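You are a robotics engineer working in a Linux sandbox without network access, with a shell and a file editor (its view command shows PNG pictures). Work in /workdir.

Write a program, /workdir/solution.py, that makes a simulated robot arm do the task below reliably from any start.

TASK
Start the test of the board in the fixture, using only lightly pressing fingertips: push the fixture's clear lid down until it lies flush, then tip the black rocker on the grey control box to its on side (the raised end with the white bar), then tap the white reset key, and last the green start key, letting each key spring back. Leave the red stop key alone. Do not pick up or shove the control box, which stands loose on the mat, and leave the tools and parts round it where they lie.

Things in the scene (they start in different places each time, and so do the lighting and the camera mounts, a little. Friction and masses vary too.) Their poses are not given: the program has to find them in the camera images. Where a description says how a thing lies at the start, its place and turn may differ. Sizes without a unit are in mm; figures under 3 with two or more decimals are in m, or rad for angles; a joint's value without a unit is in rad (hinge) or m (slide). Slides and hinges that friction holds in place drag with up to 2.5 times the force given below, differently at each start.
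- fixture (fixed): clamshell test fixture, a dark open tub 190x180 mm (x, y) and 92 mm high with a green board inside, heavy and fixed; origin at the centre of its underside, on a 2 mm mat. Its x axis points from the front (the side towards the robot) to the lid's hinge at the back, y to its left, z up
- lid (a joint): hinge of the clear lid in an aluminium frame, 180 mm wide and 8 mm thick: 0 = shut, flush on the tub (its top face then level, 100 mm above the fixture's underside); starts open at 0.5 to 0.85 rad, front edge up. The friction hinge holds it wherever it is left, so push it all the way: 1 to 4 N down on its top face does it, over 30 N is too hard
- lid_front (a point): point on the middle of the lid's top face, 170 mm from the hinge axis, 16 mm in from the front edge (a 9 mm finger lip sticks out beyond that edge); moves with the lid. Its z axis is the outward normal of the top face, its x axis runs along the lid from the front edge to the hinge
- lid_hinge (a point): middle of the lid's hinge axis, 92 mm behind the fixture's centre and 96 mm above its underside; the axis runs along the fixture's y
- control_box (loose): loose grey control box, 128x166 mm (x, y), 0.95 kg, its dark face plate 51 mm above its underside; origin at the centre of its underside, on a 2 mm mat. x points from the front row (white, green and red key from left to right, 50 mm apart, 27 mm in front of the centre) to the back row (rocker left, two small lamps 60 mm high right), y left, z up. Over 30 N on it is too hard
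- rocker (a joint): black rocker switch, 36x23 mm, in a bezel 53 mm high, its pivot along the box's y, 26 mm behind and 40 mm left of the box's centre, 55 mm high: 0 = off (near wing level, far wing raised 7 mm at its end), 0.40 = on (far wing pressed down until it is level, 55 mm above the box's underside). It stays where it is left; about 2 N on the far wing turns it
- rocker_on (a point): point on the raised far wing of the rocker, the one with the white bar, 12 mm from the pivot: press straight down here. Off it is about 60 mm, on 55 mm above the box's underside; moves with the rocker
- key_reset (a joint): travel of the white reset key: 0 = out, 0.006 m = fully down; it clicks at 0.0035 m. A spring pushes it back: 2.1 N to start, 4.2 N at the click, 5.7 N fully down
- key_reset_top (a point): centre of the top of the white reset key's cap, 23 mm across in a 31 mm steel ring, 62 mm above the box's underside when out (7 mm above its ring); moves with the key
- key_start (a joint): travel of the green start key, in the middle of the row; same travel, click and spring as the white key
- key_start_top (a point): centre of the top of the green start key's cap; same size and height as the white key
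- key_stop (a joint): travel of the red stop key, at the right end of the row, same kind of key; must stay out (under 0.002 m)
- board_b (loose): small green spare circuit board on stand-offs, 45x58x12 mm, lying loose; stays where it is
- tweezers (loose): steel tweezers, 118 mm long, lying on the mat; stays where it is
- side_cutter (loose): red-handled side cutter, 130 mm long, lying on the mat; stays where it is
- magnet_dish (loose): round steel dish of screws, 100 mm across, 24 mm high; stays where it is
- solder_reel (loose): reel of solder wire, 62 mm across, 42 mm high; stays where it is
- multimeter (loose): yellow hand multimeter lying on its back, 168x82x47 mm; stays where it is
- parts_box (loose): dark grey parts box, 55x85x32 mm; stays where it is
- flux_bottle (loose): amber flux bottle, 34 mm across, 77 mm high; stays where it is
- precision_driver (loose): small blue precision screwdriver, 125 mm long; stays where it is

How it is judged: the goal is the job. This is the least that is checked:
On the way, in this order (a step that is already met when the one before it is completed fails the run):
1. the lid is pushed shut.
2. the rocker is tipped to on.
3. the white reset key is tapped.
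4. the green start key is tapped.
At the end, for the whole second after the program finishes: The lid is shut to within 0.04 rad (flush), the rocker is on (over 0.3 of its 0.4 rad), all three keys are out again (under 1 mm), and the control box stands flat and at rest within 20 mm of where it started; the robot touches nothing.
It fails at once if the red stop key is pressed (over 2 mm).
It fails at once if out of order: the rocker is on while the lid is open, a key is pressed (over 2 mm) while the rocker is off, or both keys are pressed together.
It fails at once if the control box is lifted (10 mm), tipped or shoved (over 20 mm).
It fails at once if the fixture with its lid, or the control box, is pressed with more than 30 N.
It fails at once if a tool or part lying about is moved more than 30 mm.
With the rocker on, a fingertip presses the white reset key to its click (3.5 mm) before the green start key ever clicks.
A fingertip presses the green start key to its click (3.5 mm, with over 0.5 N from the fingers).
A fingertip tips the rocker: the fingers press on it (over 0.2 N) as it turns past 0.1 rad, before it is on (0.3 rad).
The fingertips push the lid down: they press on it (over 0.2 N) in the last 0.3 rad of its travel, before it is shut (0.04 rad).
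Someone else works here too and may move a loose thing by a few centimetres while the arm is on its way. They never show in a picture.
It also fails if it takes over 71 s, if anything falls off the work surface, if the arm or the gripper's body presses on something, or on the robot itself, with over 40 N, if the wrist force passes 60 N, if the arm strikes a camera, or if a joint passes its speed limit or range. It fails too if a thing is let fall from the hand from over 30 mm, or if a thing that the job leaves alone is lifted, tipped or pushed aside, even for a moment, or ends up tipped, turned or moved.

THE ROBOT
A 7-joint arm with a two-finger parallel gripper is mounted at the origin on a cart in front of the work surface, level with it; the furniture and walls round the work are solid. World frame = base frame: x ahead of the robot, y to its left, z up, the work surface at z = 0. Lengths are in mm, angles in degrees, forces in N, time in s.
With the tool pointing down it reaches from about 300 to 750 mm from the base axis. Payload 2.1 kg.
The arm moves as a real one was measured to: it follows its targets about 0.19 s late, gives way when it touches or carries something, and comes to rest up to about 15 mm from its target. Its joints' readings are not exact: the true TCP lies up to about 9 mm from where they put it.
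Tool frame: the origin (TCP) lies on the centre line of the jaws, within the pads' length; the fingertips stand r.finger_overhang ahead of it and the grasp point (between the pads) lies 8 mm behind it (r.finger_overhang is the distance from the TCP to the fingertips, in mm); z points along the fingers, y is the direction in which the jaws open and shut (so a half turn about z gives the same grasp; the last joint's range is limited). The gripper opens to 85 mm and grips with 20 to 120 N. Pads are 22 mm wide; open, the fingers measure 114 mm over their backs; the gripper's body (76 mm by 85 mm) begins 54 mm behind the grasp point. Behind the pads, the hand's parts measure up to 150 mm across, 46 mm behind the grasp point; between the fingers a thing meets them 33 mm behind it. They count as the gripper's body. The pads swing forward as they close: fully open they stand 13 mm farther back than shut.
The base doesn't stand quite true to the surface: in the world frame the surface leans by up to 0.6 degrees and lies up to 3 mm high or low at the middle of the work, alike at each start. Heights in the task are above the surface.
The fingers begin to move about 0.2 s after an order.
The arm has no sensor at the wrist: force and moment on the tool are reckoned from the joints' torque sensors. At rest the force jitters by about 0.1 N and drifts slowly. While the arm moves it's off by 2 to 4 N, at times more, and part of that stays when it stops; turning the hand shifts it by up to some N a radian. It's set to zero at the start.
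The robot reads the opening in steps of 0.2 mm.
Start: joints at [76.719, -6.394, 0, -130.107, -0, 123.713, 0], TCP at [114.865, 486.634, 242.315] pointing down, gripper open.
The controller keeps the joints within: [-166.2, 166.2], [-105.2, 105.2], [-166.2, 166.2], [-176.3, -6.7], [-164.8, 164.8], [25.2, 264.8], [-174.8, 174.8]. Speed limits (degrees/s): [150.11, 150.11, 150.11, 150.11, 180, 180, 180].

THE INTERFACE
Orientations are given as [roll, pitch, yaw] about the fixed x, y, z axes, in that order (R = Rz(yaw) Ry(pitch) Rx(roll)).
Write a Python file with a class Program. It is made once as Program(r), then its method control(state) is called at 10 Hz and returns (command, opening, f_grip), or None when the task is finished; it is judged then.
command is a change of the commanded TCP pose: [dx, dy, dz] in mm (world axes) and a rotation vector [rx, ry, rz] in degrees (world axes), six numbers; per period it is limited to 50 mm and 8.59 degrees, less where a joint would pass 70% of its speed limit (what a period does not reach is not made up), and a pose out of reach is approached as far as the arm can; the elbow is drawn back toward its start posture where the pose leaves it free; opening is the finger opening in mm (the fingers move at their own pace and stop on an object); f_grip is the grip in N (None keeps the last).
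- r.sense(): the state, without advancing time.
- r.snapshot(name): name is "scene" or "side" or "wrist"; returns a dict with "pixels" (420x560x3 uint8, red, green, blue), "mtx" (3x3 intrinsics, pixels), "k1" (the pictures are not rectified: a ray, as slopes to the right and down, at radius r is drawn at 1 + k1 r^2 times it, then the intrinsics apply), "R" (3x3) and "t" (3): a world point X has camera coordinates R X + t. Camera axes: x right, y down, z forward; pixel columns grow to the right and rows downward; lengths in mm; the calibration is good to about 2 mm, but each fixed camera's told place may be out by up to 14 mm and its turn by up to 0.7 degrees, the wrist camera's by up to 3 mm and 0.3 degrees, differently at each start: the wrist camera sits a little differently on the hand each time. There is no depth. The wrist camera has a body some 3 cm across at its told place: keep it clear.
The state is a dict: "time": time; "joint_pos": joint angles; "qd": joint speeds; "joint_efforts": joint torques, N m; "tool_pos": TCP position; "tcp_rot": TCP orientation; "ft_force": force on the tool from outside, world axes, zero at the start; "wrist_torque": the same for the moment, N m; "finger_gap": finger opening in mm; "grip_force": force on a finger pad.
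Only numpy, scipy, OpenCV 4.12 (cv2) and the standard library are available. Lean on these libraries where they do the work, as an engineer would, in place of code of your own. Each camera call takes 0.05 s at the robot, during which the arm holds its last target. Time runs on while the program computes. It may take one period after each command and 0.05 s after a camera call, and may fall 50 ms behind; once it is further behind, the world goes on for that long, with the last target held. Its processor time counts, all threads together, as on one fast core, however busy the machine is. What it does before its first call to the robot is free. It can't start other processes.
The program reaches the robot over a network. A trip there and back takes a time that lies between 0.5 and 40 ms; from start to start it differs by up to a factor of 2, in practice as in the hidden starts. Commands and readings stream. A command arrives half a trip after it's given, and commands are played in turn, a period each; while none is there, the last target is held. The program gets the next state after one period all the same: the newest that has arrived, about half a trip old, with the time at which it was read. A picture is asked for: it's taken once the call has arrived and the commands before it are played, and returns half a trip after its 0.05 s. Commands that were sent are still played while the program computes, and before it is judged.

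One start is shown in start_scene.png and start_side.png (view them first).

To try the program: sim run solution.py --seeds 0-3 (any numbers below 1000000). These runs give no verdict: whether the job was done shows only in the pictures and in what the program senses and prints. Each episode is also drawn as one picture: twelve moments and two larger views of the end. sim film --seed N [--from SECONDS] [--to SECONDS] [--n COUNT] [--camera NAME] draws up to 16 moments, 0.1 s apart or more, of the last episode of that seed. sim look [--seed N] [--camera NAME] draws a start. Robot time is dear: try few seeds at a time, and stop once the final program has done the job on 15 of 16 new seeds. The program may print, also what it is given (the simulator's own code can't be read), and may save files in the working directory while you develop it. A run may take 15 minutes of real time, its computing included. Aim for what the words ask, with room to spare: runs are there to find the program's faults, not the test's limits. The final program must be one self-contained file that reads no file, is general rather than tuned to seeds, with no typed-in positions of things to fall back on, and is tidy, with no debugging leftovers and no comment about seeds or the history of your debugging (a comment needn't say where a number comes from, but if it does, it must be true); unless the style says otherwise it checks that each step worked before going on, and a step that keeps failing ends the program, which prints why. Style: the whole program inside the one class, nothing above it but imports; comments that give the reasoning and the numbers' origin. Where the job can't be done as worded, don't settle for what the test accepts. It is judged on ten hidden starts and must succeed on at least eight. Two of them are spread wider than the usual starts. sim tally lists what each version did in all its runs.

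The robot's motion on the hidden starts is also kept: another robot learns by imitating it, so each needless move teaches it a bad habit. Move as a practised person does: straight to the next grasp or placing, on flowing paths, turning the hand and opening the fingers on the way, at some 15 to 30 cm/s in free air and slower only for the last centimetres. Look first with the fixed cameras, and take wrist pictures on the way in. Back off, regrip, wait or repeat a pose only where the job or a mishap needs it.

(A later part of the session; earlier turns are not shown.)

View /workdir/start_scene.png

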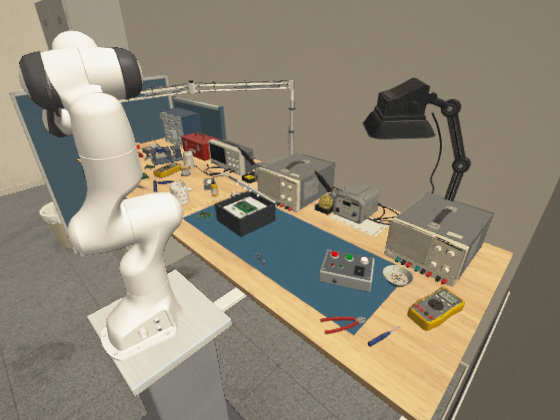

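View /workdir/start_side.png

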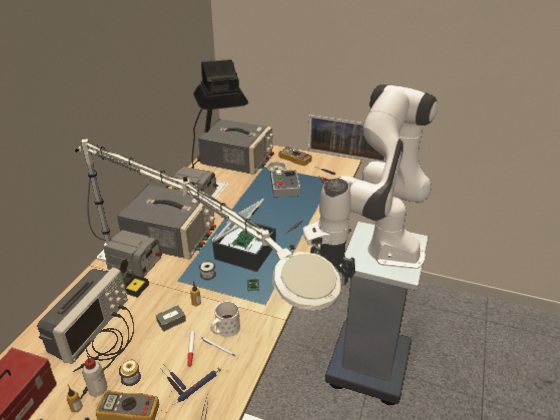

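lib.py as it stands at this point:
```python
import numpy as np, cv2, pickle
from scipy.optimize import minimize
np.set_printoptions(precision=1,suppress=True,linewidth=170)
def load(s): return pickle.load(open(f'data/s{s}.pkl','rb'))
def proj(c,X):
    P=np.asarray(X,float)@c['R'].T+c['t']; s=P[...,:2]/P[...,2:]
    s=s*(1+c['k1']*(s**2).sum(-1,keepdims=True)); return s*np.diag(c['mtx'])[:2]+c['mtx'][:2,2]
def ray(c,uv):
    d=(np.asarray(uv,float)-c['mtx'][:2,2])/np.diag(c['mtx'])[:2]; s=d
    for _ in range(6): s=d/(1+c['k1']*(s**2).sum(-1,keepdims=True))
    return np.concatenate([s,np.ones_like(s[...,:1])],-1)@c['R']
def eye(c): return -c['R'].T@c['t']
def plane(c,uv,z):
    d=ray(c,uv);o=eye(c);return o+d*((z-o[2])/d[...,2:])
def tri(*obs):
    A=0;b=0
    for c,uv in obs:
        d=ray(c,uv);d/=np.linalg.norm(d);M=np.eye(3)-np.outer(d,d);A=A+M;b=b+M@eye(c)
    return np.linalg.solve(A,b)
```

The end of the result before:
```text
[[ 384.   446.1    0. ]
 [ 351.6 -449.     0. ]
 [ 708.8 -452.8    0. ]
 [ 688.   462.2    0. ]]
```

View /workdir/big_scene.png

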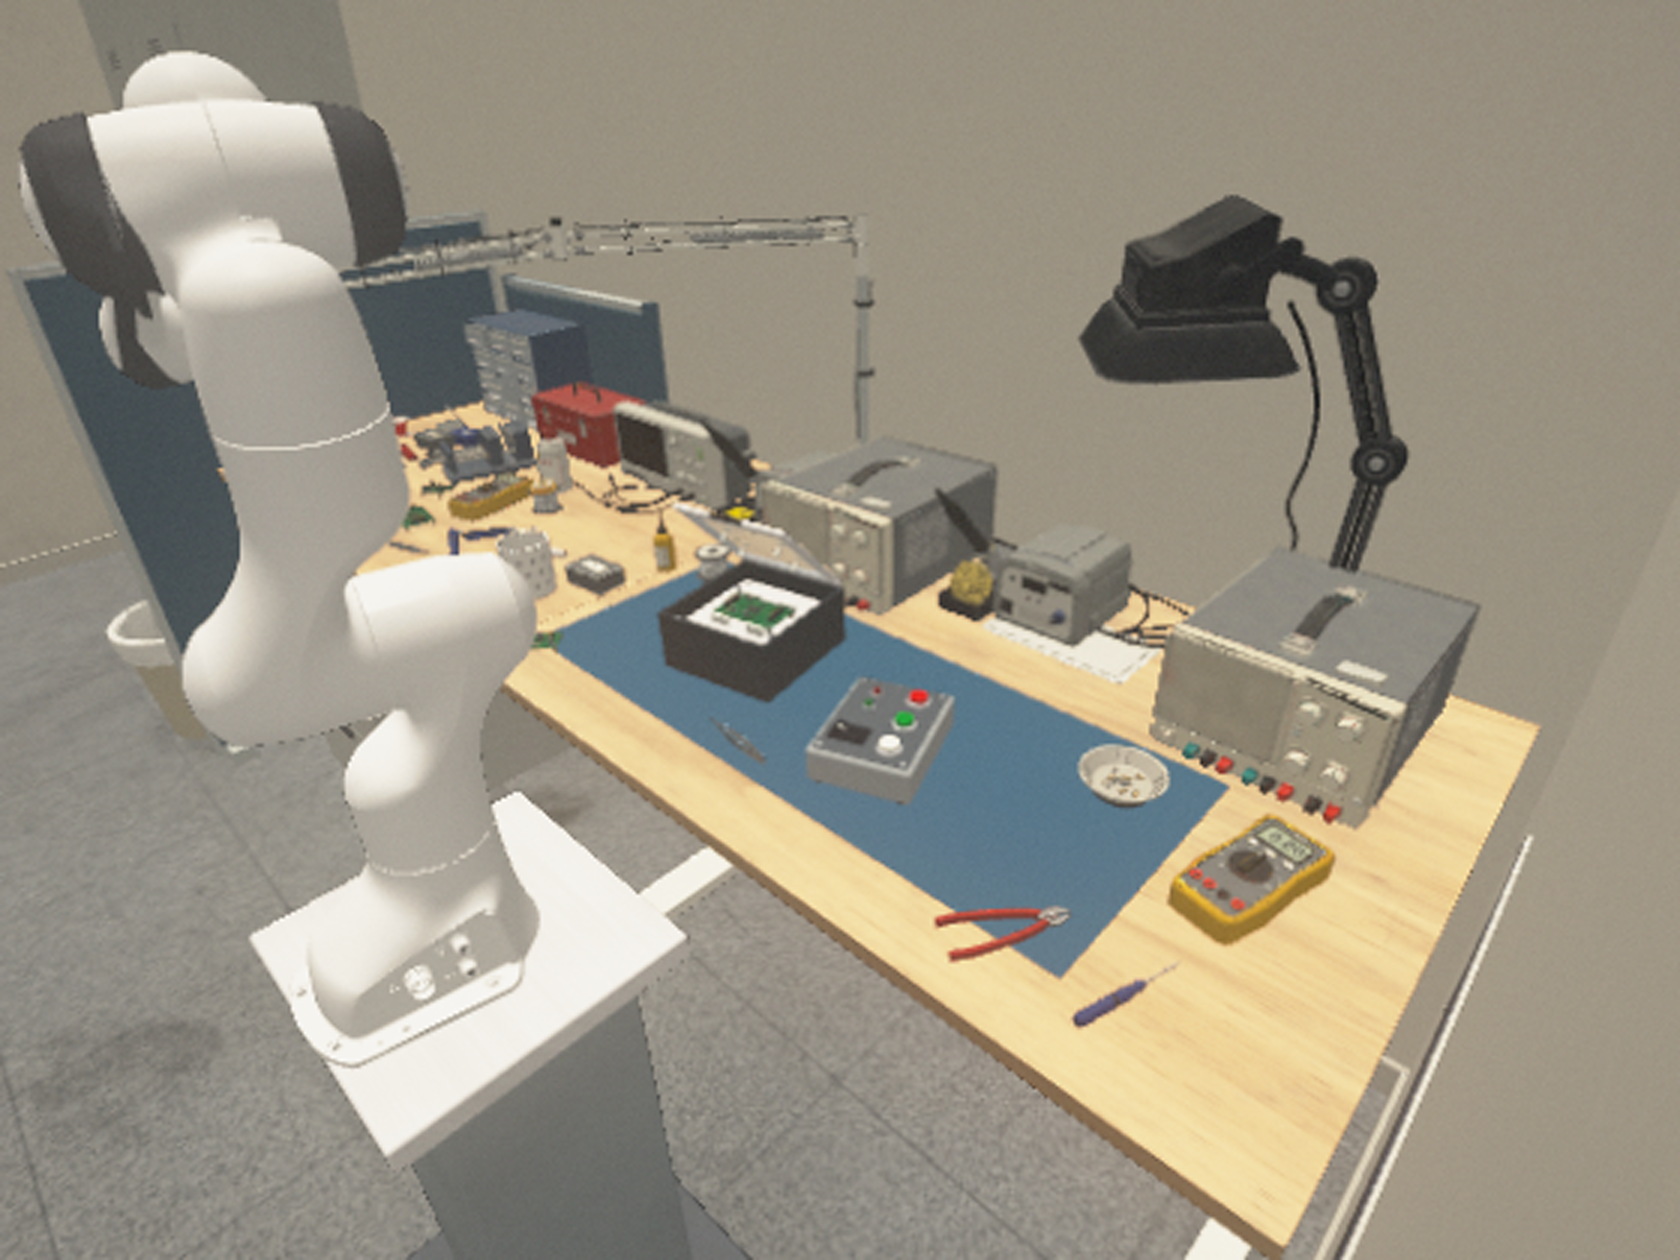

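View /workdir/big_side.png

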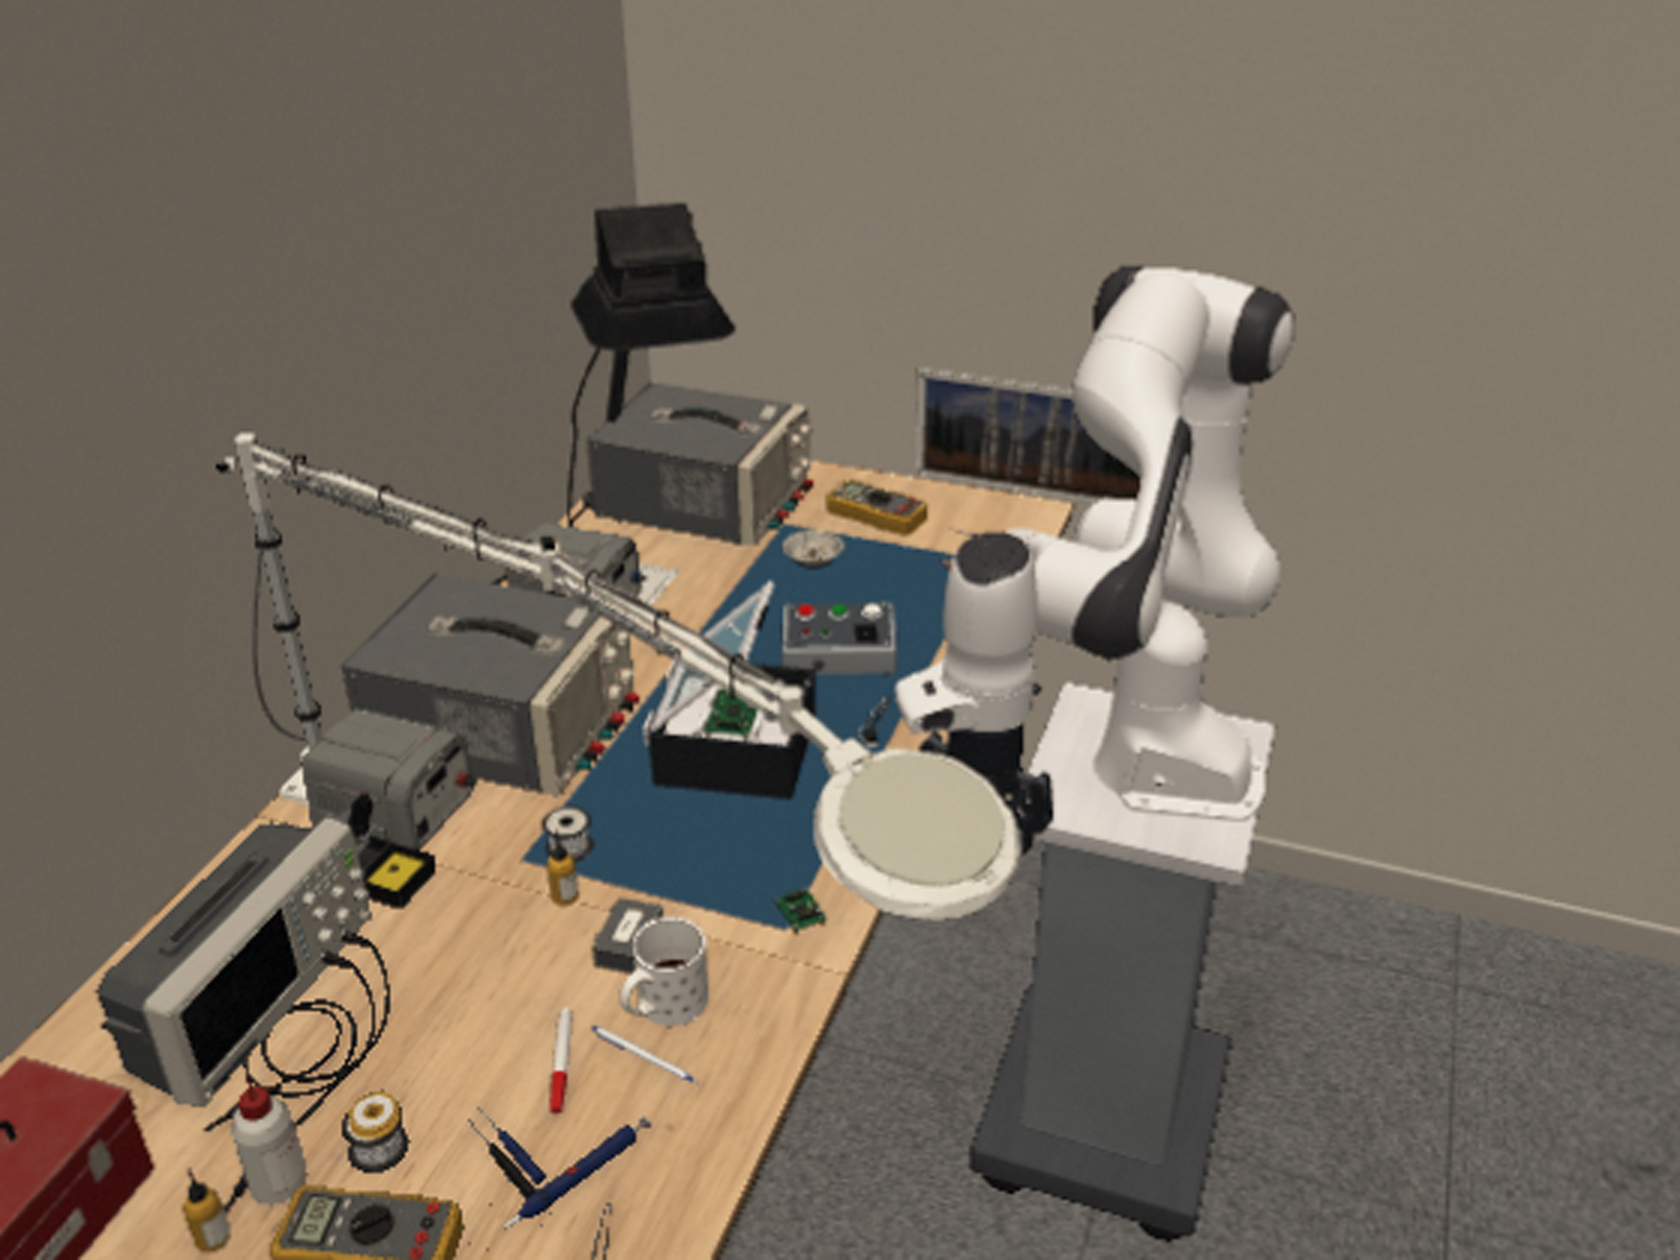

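```bash
cd /workdir; cat > det.py <<'E'
from lib import *
import time
from scipy.ndimage import map_coordinates
def place(pose,P):
    pose=np.asarray(pose,float); c,s=np.cos(pose[...,2:3]),np.sin(pose[...,2:3])
    return np.stack([pose[...,0:1]+c*P[:,0]-s*P[:,1],pose[...,1:2]+s*P[:,0]+c*P[:,1],P[:,2]+0*c],-1)
def sample(img,uv):
    return map_coordinates(img,[uv[...,1],uv[...,0]],order=1,mode='nearest')
def tub_edges(pose,e,n=8):
    # silhouette edges of the tub
    C=np.array([[x,y,z] for z in (2,94) for x,y in ((-95,-90),(95,-90),(95,90),(-95,90))],float)
    return C
def find_tub(c):
    g=np.log(c['pixels'].max(2).astype(np.float32)+10)
    C=tub_edges(0,0)
    gb=cv2.GaussianBlur(g,(0,0),1.2)
    t=np.linspace(-.8,.8,5)
    near=np.sign(eye(c)[1])
    wall=np.array([[-95,90*a,z] for a in t for z in (20,75)]+[[95*a,90*near,z] for a in t for z in (20,75)])
    out=np.array([[-115,90*a,2] for a in t]+[[95*a,110*near,2] for a in t]+[[a,b,80] for a in (-45,45) for b in (-45,45)])
    G=np.stack(np.meshgrid(np.arange(330,760,15),np.arange(-480,481,15),np.radians(np.arange(-40,41,20))),-1).reshape(-1,3)
    sc=sample(gb,proj(c,place(G,out))).mean(1)-sample(gb,proj(c,place(G,wall))).mean(1)
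    p=G[sc.argmax()]
    return p,sc.max(),g
def fit_tub(c,g,p,d=1.5):
    C=tub_edges(0,0); t=np.linspace(.08,.92,12)[:,None,None]
    hull=cv2.convexHull(proj(c,place(p,C)).astype(np.float32),returnPoints=False).ravel()
    def score(q):
        uv=proj(c,place(q*[1,1,.01],C))
        a=uv[hull];b=np.roll(a,-1,0);n=(b-a)[:,::-1]*[1,-1];n/=np.linalg.norm(n,axis=1,keepdims=True)
        m=a+t*(b-a)
        return -np.clip(sample(g,m+d*n)-sample(g,m-d*n),-.2,.6).mean()
    q=p*[1,1,100]
    r=minimize(score,q,method='Nelder-Mead',options=dict(initial_simplex=q+np.vstack([np.zeros(3),10*np.eye(3)]),xatol=.3,fatol=1e-3))
    return r.x*[1,1,.01],-r.fun
if __name__=='__main__':
    d=load(0)
    for a,b in (((555,235),(548,560)),((862,220),(245,440)),((1190,375),(655,335))):
        print(tri((d['scene'],np.array(a)/3),(d['side'],np.array(b)/3)))
    print(plane(d['side'],[306,275],450),plane(d['side'],[306,275],400))
    ims=[]
    for s in range(24):
        d=load(s);t0=time.time();c=d['scene']
        p,sc,g=find_tub(c);t1=time.time()
        q,_=fit_tub(c,cv2.GaussianBlur(g,(0,0),1.5),p,3);q,f=fit_tub(c,g,q)
        t2=time.time()
        c2=d['side'];g2=np.log(c2['pixels'].max(2).astype(np.float32)+10)
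        q2,_=fit_tub(c2,cv2.GaussianBlur(g2,(0,0),2.5),q,5);q2,f2=fit_tub(c2,g2,q2)
        k=[1,1,57.3]
        print(s,p*k,'%.2f'%sc,q*k,'%.2f'%f,(q2-q)*k,'%.2f'%f2,'%.2f %.2f'%(t1-t0,t2-t1))
E
python3 det.py
```

```text
[549.  562.2 527.9]
[1034.6  407.6  502.4]
[ 835.9 -267.6  396.7]
[ 97.2 745.5 450. ] [112.9 690.2 400. ]
0 [540. 180.   0.] 0.67 [547.7 178.9   9.9] 0.57 [-35.7  15.    0.9] 0.41 0.04 0.01
1 [ 480. -270.    0.] 1.01 [ 479.2 -272.6   -2.3] 0.56 [-21.2 -14.8  -0.6] 0.53 0.04 0.01
2 [510. 195.   0.] 1.01 [514.5 195.9   9.6] 0.60 [18.   5.4 -0.3] 0.39 0.03 0.01
3 [525. 225. -20.] 0.97 [522.7 235.1 -13.3] 0.48 [ 13.6 -33.9   0.4] 0.48 0.03 0.01
4 [ 540. -165.    0.] 0.92 [ 538.5 -170.7    3.7] 0.60 [-2.8  9.1 -0. ] 0.48 0.03 0.01
5 [ 540. -210.  -20.] 1.17 [ 543.1 -208.4  -14.8] 0.58 [-1.2  2.  -1.8] 0.59 0.03 0.01
6 [ 585. -165.   20.] 0.80 [ 582.3 -163.5   17.1] 0.53 [  0.5 -26.9  20.1] 0.25 0.04 0.01
7 [585. 240.   0.] 0.84 [581.  233.8  -7.3] 0.51 [ 5.4 11.4  1.6] 0.38 0.03 0.01
8 [ 555. -210.   20.] 0.73 [ 561.  -214.7   13.3] 0.56 [ 42.3 -17.2  -1. ] 0.21 0.04 0.01
9 [ 585. -150.    0.] 1.08 [ 591.7 -156.9    5.9] 0.60 [-9.5 34.2  2. ] 0.46 0.04 0.01
10 [ 540. -165.    0.] 0.64 [ 543.  -169.7   -0.2] 0.49 [ -8.3   3.3 -12.2] 0.26 0.03 0.01
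11 [ 525. -240.    0.] 0.88 [ 536.6 -248.9    7.6] 0.53 [ 36.5 -11.5   0.6] 0.42 0.03 0.01
12 [ 540. -180.    0.] 1.12 [ 532.7 -191.6   -5. ] 0.46 [15.7 -1.3  2.4] 0.46 0.03 0.01
13 [570. -75. -20.] 1.03 [567.6 -75.2 -25.3] 0.49 [-12.3 -23.5   2.2] 0.35 0.04 0.01
14 [ 570. -150.    0.] 0.63 [ 563.7 -157.     5.1] 0.55 [ 13.7 -30.6  -1.3] 0.52 0.04 0.01
15 [585. 195.   0.] 1.10 [576.4 188.2   3.1] 0.60 [-11.    9.4   3.1] 0.35 0.04 0.01
16 [555. 180.   0.] 1.17 [547.2 174.4   4. ] 0.50 [ 32.1 -28.6   4.7] 0.40 0.04 0.01
17 [525. 225. -20.] 0.88 [528.3 232.   -9.3] 0.50 [ -9.  -23.    0.8] 0.25 0.04 0.01
18 [ 570. -195.   20.] 0.66 [ 571.4 -192.    16. ] 0.57 [-15.8  29.5  -1.7] 0.48 0.04 0.01
19 [570. 195.   0.] 0.93 [564.5 191.4  -5.6] 0.57 [45.  30.5 -1.9] 0.29 0.04 0.01
20 [ 540. -240.    0.] 0.81 [ 534.4 -241.8   -3.4] 0.57 [  8.4 -27.3   0.8] 0.51 0.04 0.01
21 [ 615. -195.    0.] 1.15 [ 609.5 -201.1    4.8] 0.57 [-38.5   2.3  -2. ] 0.47 0.04 0.01
22 [510. 165.   0.] 0.80 [508.4 165.9  -2.1] 0.45 [ 5.2 12.5  1. ] 0.43 0.04 0.01
23 [ 585. -225.    0.] 0.81 [ 585.9 -226.3    5.2] 0.57 [-8.3  5.7  1.2] 0.47 0.04 0.01
```

```bash
cd /workdir; cat > det2.py <<'E'
from det import *
def chroma(c):
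    p=c['pixels'].astype(np.float32);r,g,b=p[...,0],p[...,1],p[...,2]
    return (r-np.maximum(g,b))/(r+40),(g-np.maximum(r,b))/(g+40),p.min(2)
def blobs(c,m,thr):
    n,lab,st,cen=cv2.connectedComponentsWithStats((m>thr).astype(np.uint8))
    X=plane(c,cen[1:],62); size=np.sqrt(st[1:,4])*np.linalg.norm(X-eye(c),axis=1)/c['mtx'][0,0]
    ok=(size>9)&(size<32)&(X[:,0]>250)&(X[:,0]<800)&(abs(X[:,1])<550)
    return X[ok],size[ok]
def find_box(c):
    R,G,W=chroma(c);out=[]
    for r,sr in zip(*blobs(c,R,.3)):
        for g,sg in zip(*blobs(c,G,.15)):
            d=np.linalg.norm(g-r)
            if abs(d-50)<18:
                y=(g-r)/d;x=np.array([y[1],-y[0],0]);ce=g+27*x
                w=sample(W,proj(c,np.array([g+50*y,ce+26*x+40*y-[0,0,6],ce-[0,0,9]])))
                out.append((np.r_[ce[:2],np.degrees(np.arctan2(x[1],x[0]))],np.array([d,sr,sg]),w))
    return out
if __name__=='__main__':
    for s in range(24):
        d=load(s);print(s,find_box(d['scene']));print('     ',find_box(d['side']))
E
python3 det2.py | sed 's/array//g;s/, dtype=float32//g'
```

```text
0 [(([ 493.3, -110.6,  108.2]), ([49.9, 18.2, 19.7]), ([237.1,  63. , 115.2]))]
      [(([464.1, -75.4, 112.2]), ([49.4, 17.1, 17.1]), ([209.6,  25.3,  69. ]))]
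1 [(([538.3,  57.6,  43.9]), ([50.5, 19.6, 20. ]), ([231. ,  42.4,  57.7]))]
      [(([523.9,  46.9,  42.8]), ([49.6, 18.4, 19.5]), ([223.1, 111. ,  82. ]))]
2 [(([ 483.3, -297.6,  -87.5]), ([51.5, 19.7, 20.1]), ([239.9,  61.3, 112. ]))]
      [(([ 503.8, -278.3,  -93.1]), ([51.4, 20.2, 18.1]), ([199.6,  37.7,  60.1]))]
3 [(([ 445.4, -119.5,  -22.9]), ([50. , 19.1, 18.9]), ([239.1,  48.9, 108.7])), (([ 460. , -177.6,  -85.6]), ([57. , 19.1,  9.1]), ([ 72.6,  71.8, 126.9]))]
      [(([ 460. , -164.4,  -23.6]), ([50.9, 18.8, 18. ]), ([216.1,  34.5,  74.9]))]
4 [(([489. , 239.8, 173.7]), ([46.8, 17.7, 18.3]), ([242.9,  61.9, 119.6]))]
      [(([493.6, 249.4, 172.9]), ([50.5, 19.1, 18.6]), ([243.9,  46.8,  96.3]))]
5 [(([ 568.1,  205.5, -112.4]), ([50.9, 16.2, 19. ]), ([243.4,  56.8, 119.9]))]
      [(([ 577.7,  219.6, -113. ]), ([50.5, 18.8, 19.5]), ([246.7,  24.2,  99.7]))]
6 [(([ 488.1,  122. , -121.3]), ([51.8, 19. , 17.7]), ([232.8,  89. , 107.3]))]
      []
7 [(([ 478.7, -238.1,   11.1]), ([49.3, 19.9, 19.9]), ([245.3,  67.3, 121.4]))]
      [(([ 490.3, -226.3,   12.3]), ([48.7, 17.4, 17.8]), ([246.5,  41.7, 103.1]))]
8 [(([589.2, 125.3, -39.8]), ([47.5, 17.4, 18. ]), ([228.3,  56. , 102.1]))]
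      []
9 [(([ 560.2,  180.5, -146.1]), ([51.9, 17.4, 18.3]), ([234.5,  87.1, 121.2]))]
      [(([ 548.7,  204.4, -143.6]), ([49.3, 18.7, 18.7]), ([243.5,  46.6,  99.2]))]
10 [(([533.2, 278.7, -45.5]), ([51.3, 18.7, 18.8]), ([213.2,  63.9, 103.6]))]
      [(([506.5, 288.3, -45.3]), ([49.3, 17.4, 18.1]), ([194.7,  41.4,  72.5]))]
11 [(([495.8, 132.2, 139.1]), ([46.3, 16.9, 18.3]), ([219.7,  46.3, 105.3]))]
      []
12 [(([576.4, 236.9, 138.7]), ([50.1, 15.7, 17. ]), ([229.3,  69.4, 114.8]))]
      [(([596.3, 251. , 138.8]), ([51.4, 18.8, 19.3]), ([240.2,  30.2,  83.5]))]
13 [(([549.6, 182.7,  26.4]), ([49.2, 17.9, 18.6]), ([214.5,  38.7,  60.1]))]
      [(([536.4, 178.4,  22.1]), ([50.5, 18.7, 20.4]), ([228.3,  33.4,  73.1]))]
14 [(([ 557.5,  248.6, -135.2]), ([51. , 19. , 18.9]), ([221.9,  92.9, 104.6]))]
      [(([ 569.9,  221.4, -136. ]), ([49.7, 19.2, 19.6]), ([206.4,  25.3,  66.5]))]
15 [(([ 582.9, -211.5,  168.7]), ([51.1, 18.2, 18.5]), ([244.4,  59.5, 117.8]))]
      [(([ 575.1, -188. ,  169.5]), ([49.6, 17.6, 17.8]), ([246.5,  28.8,  98.2])), (([ 545.7, -134.2,  105.5]), ([59.9, 17.6,  9.1]), ([133.2,  63.5, 101.3]))]
16 [(([ 483.7, -269.8,  146.9]), ([49.6, 18.9, 20.6]), ([245. ,  47.1, 120.2]))]
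      [(([ 510.8, -303.2,  148.1]), ([51.7, 17.6, 18.5]), ([247.7,  48.6, 103.5]))]
17 [(([ 471.3, -233.4,   45.6]), ([50.7, 21.1, 20.4]), ([232.3,  48.1,  97.9]))]
      [(([ 468.3, -281.6,   42.8]), ([52.1, 17.2, 21. ]), ([193.3,  28.3,  62.5])), (([ 459.3, -324.7,  -66.4]), ([68. , 27.1, 21. ]), ([58.9, 62.8, 46.1]))]
18 [(([ 512.8,  117.9, -165.8]), ([49.7, 18.8, 18.4]), ([230.2,  57.8, 111.6]))]
      []
19 [(([ 439.1, -170.4, -156.8]), ([49.7, 19. , 20.3]), ([219.2,  82.5,  93.7]))]
      [(([ 481.2, -170.9, -155.7]), ([49.1, 18.4, 19.3]), ([207.6,  14.6,  64.9]))]
20 [(([513.8,  60.8, -93.6]), ([50.3, 18.5, 18.5]), ([210.4,  40.3,  89. ])), (([ 461.2,   22.1, -160.2]), ([63.4, 18.5,  9.5]), ([173.7, 119.8,  87.1]))]
      [(([524.5,  44.7, -96.7]), ([51.2, 18.1, 19.2]), ([227.3,  19.4,  78. ]))]
21 [(([557.7, 333. , -56.9]), ([54.8, 18.8, 18.8]), ([241.3,  50.4, 113.4]))]
      [(([514.5, 312. , -61.5]), ([49.2, 19. , 18.6]), ([249. ,  65.3,  95.1]))]
22 [(([ 566. , -239.9,   43.7]), ([50. , 18.4, 19.2]), ([236. ,  60.8, 104.1]))]
      [(([ 571.9, -221.6,   44.6]), ([46.1, 16.3, 18.6]), ([211.9,  34.9,  78.1]))]
23 [(([538.1,  85.7, -16.2]), ([50.5, 18.8, 18.1]), ([229.1,  58.4, 101.2]))]
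      []
```

```bash
cd /workdir; cat lib.py det.py det2.py | grep -v '^from lib\|^from det' | awk '/^if __name__/{skip=1;next} /^[a-z]/{skip=0} !skip' > base.py; cat base.py > ex1.py; cat >> ex1.py <<'E'
from scipy.spatial.transform import Rotation as Ro
class Program:
    def __init__(s,r):
        s.r=r;s.log=[];s.pics=[];s.g=s.run();s.tag=''
    def control(s,st):
        s.st=st
        try: c=next(s.g)
        except StopIteration:
            pickle.dump((s.log,s.pics),open('/workdir/data/ex_%d.pkl'%s.id,'wb'));return None
        s.log.append(dict(st,cmd=s.p.copy(),yaw=s.yaw,tag=s.tag));return c,0,20
    def snap(s,n='wrist'):
        c=s.r.snapshot(n);c['tag']=s.tag;c['name']=n;c['st']=s.r.sense();s.pics.append(c);return c
    def step(s,p,yaw):
        d=np.r_[p-s.p,0,0,yaw-s.yaw];s.p=np.array(p,float);s.yaw=yaw;return d
    def move(s,p,yaw,T,every=0):
        a=s.p.copy();y=s.yaw;n=int(T*10)
        for i in range(1,n+1):
            u=i/n;u=u*u*(3-2*u)
            if every and i%every==0:s.snap()
            yield s.step(a+u*(np.array(p)-a),y+u*(yaw-y))
    def hold(s,n):
        for i in range(n):yield s.step(s.p,s.yaw)
    def run(s):
        s.p=s.st['tool_pos'].copy();s.yaw=s.st['tcp_rot'][2]
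        c=s.snap('scene');p,sc,g=find_tub(c);q,_=fit_tub(c,cv2.GaussianBlur(g,(0,0),1.5),p,3);q,f=fit_tub(c,g,q)
        b=max(find_box(c),key=lambda o:o[2][0])[0];s.id=int(q[0]);print(s.id,q,b)
        def arc(a,R=150): return place(q,np.array([[92-R*np.cos(a)+11,0,102+R*np.sin(a)+11]]))[0]
        yaw=np.degrees(q[2]);s.tag='go'
        yield from s.move(arc(.9)+[-30,0,60],yaw,3.0,3)
        yield from s.hold(8);s.snap()
        s.tag='down';yield from s.move(arc(.9),yaw,.8);s.snap()
        s.tag='arc'
        for a in np.linspace(.9,.1,16): yield s.step(arc(a),yaw)
        s.tag='seat'
        for i in range(30):
            if s.st['ft_force'][2]>14:break
            yield s.step(s.p-[0,0,1.5],yaw)
        yield from s.hold(8);s.snap();s.snap('scene');s.snap('side')
        s.tag='up';yield from s.move(s.p+[0,0,60],yaw,.8);s.snap()
        b[2]=np.radians(b[2]);t=place(b,np.array([[40,40,200.]]))[0];y2=(np.degrees(b[2])-yaw+45)%90-45+yaw
        s.tag='box';yield from s.move(t,y2,2.,3);yield from s.hold(6);s.snap()
        for z in (160,130,105):
            yield from s.move(np.r_[t[:2],z],y2,.6);yield from s.hold(6);s.snap()
        s.tag='creep'
        for d in ([1,0,0],[-1,0,0],[0,1,0],[0,-1,0],[0,0,1],[0,0,-1]):
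            for i in range(10): yield s.step(s.p+np.array(d)*1.,y2)
            yield from s.hold(4)
E
sim run ex1.py --seeds 0-1; cat > pl.py <<'E'
from lib import *
import sys
L,P=pickle.load(open(sys.argv[1],'rb'))
for l in L: print('%.2f'%l['time'],l['tag'],l['tool_pos'],l['cmd']-l['tool_pos'],'F',l['ft_force'],np.array([l['tcp_rot'][0]%360-180,l['tcp_rot'][1],l['tcp_rot'][2]-l['yaw']]),'%.0f'%l['finger_gap'])
E
ls data/ex*
```

```text
seed 0: ran (27.62 s, 0.08 s of it while the program computed)
  peaks (forces smoothed over 0.04 s; joint_speed as a share of its limit): {'wrist_N': 17.27, 'joint_speed': 0.14}
  printed:
    547 [547.7 178.9   0.2] [ 493.3 -110.6  108.2]
seed 1: ran (27.49 s, 0.07 s of it while the program computed)
  peaks (forces smoothed over 0.04 s; joint_speed as a share of its limit): {'wrist_N': 15.83, 'joint_speed': 0.36}
  printed:
    479 [ 479.2 -272.6   -0. ] [538.3  57.6  43.9]
seed 0 drawn, picture: /workdir/pics/film_26_0.png
seed 1 drawn, picture: /workdir/pics/film_26_1.png
2 run
data/ex_479.pkl
data/ex_547.pkl
```

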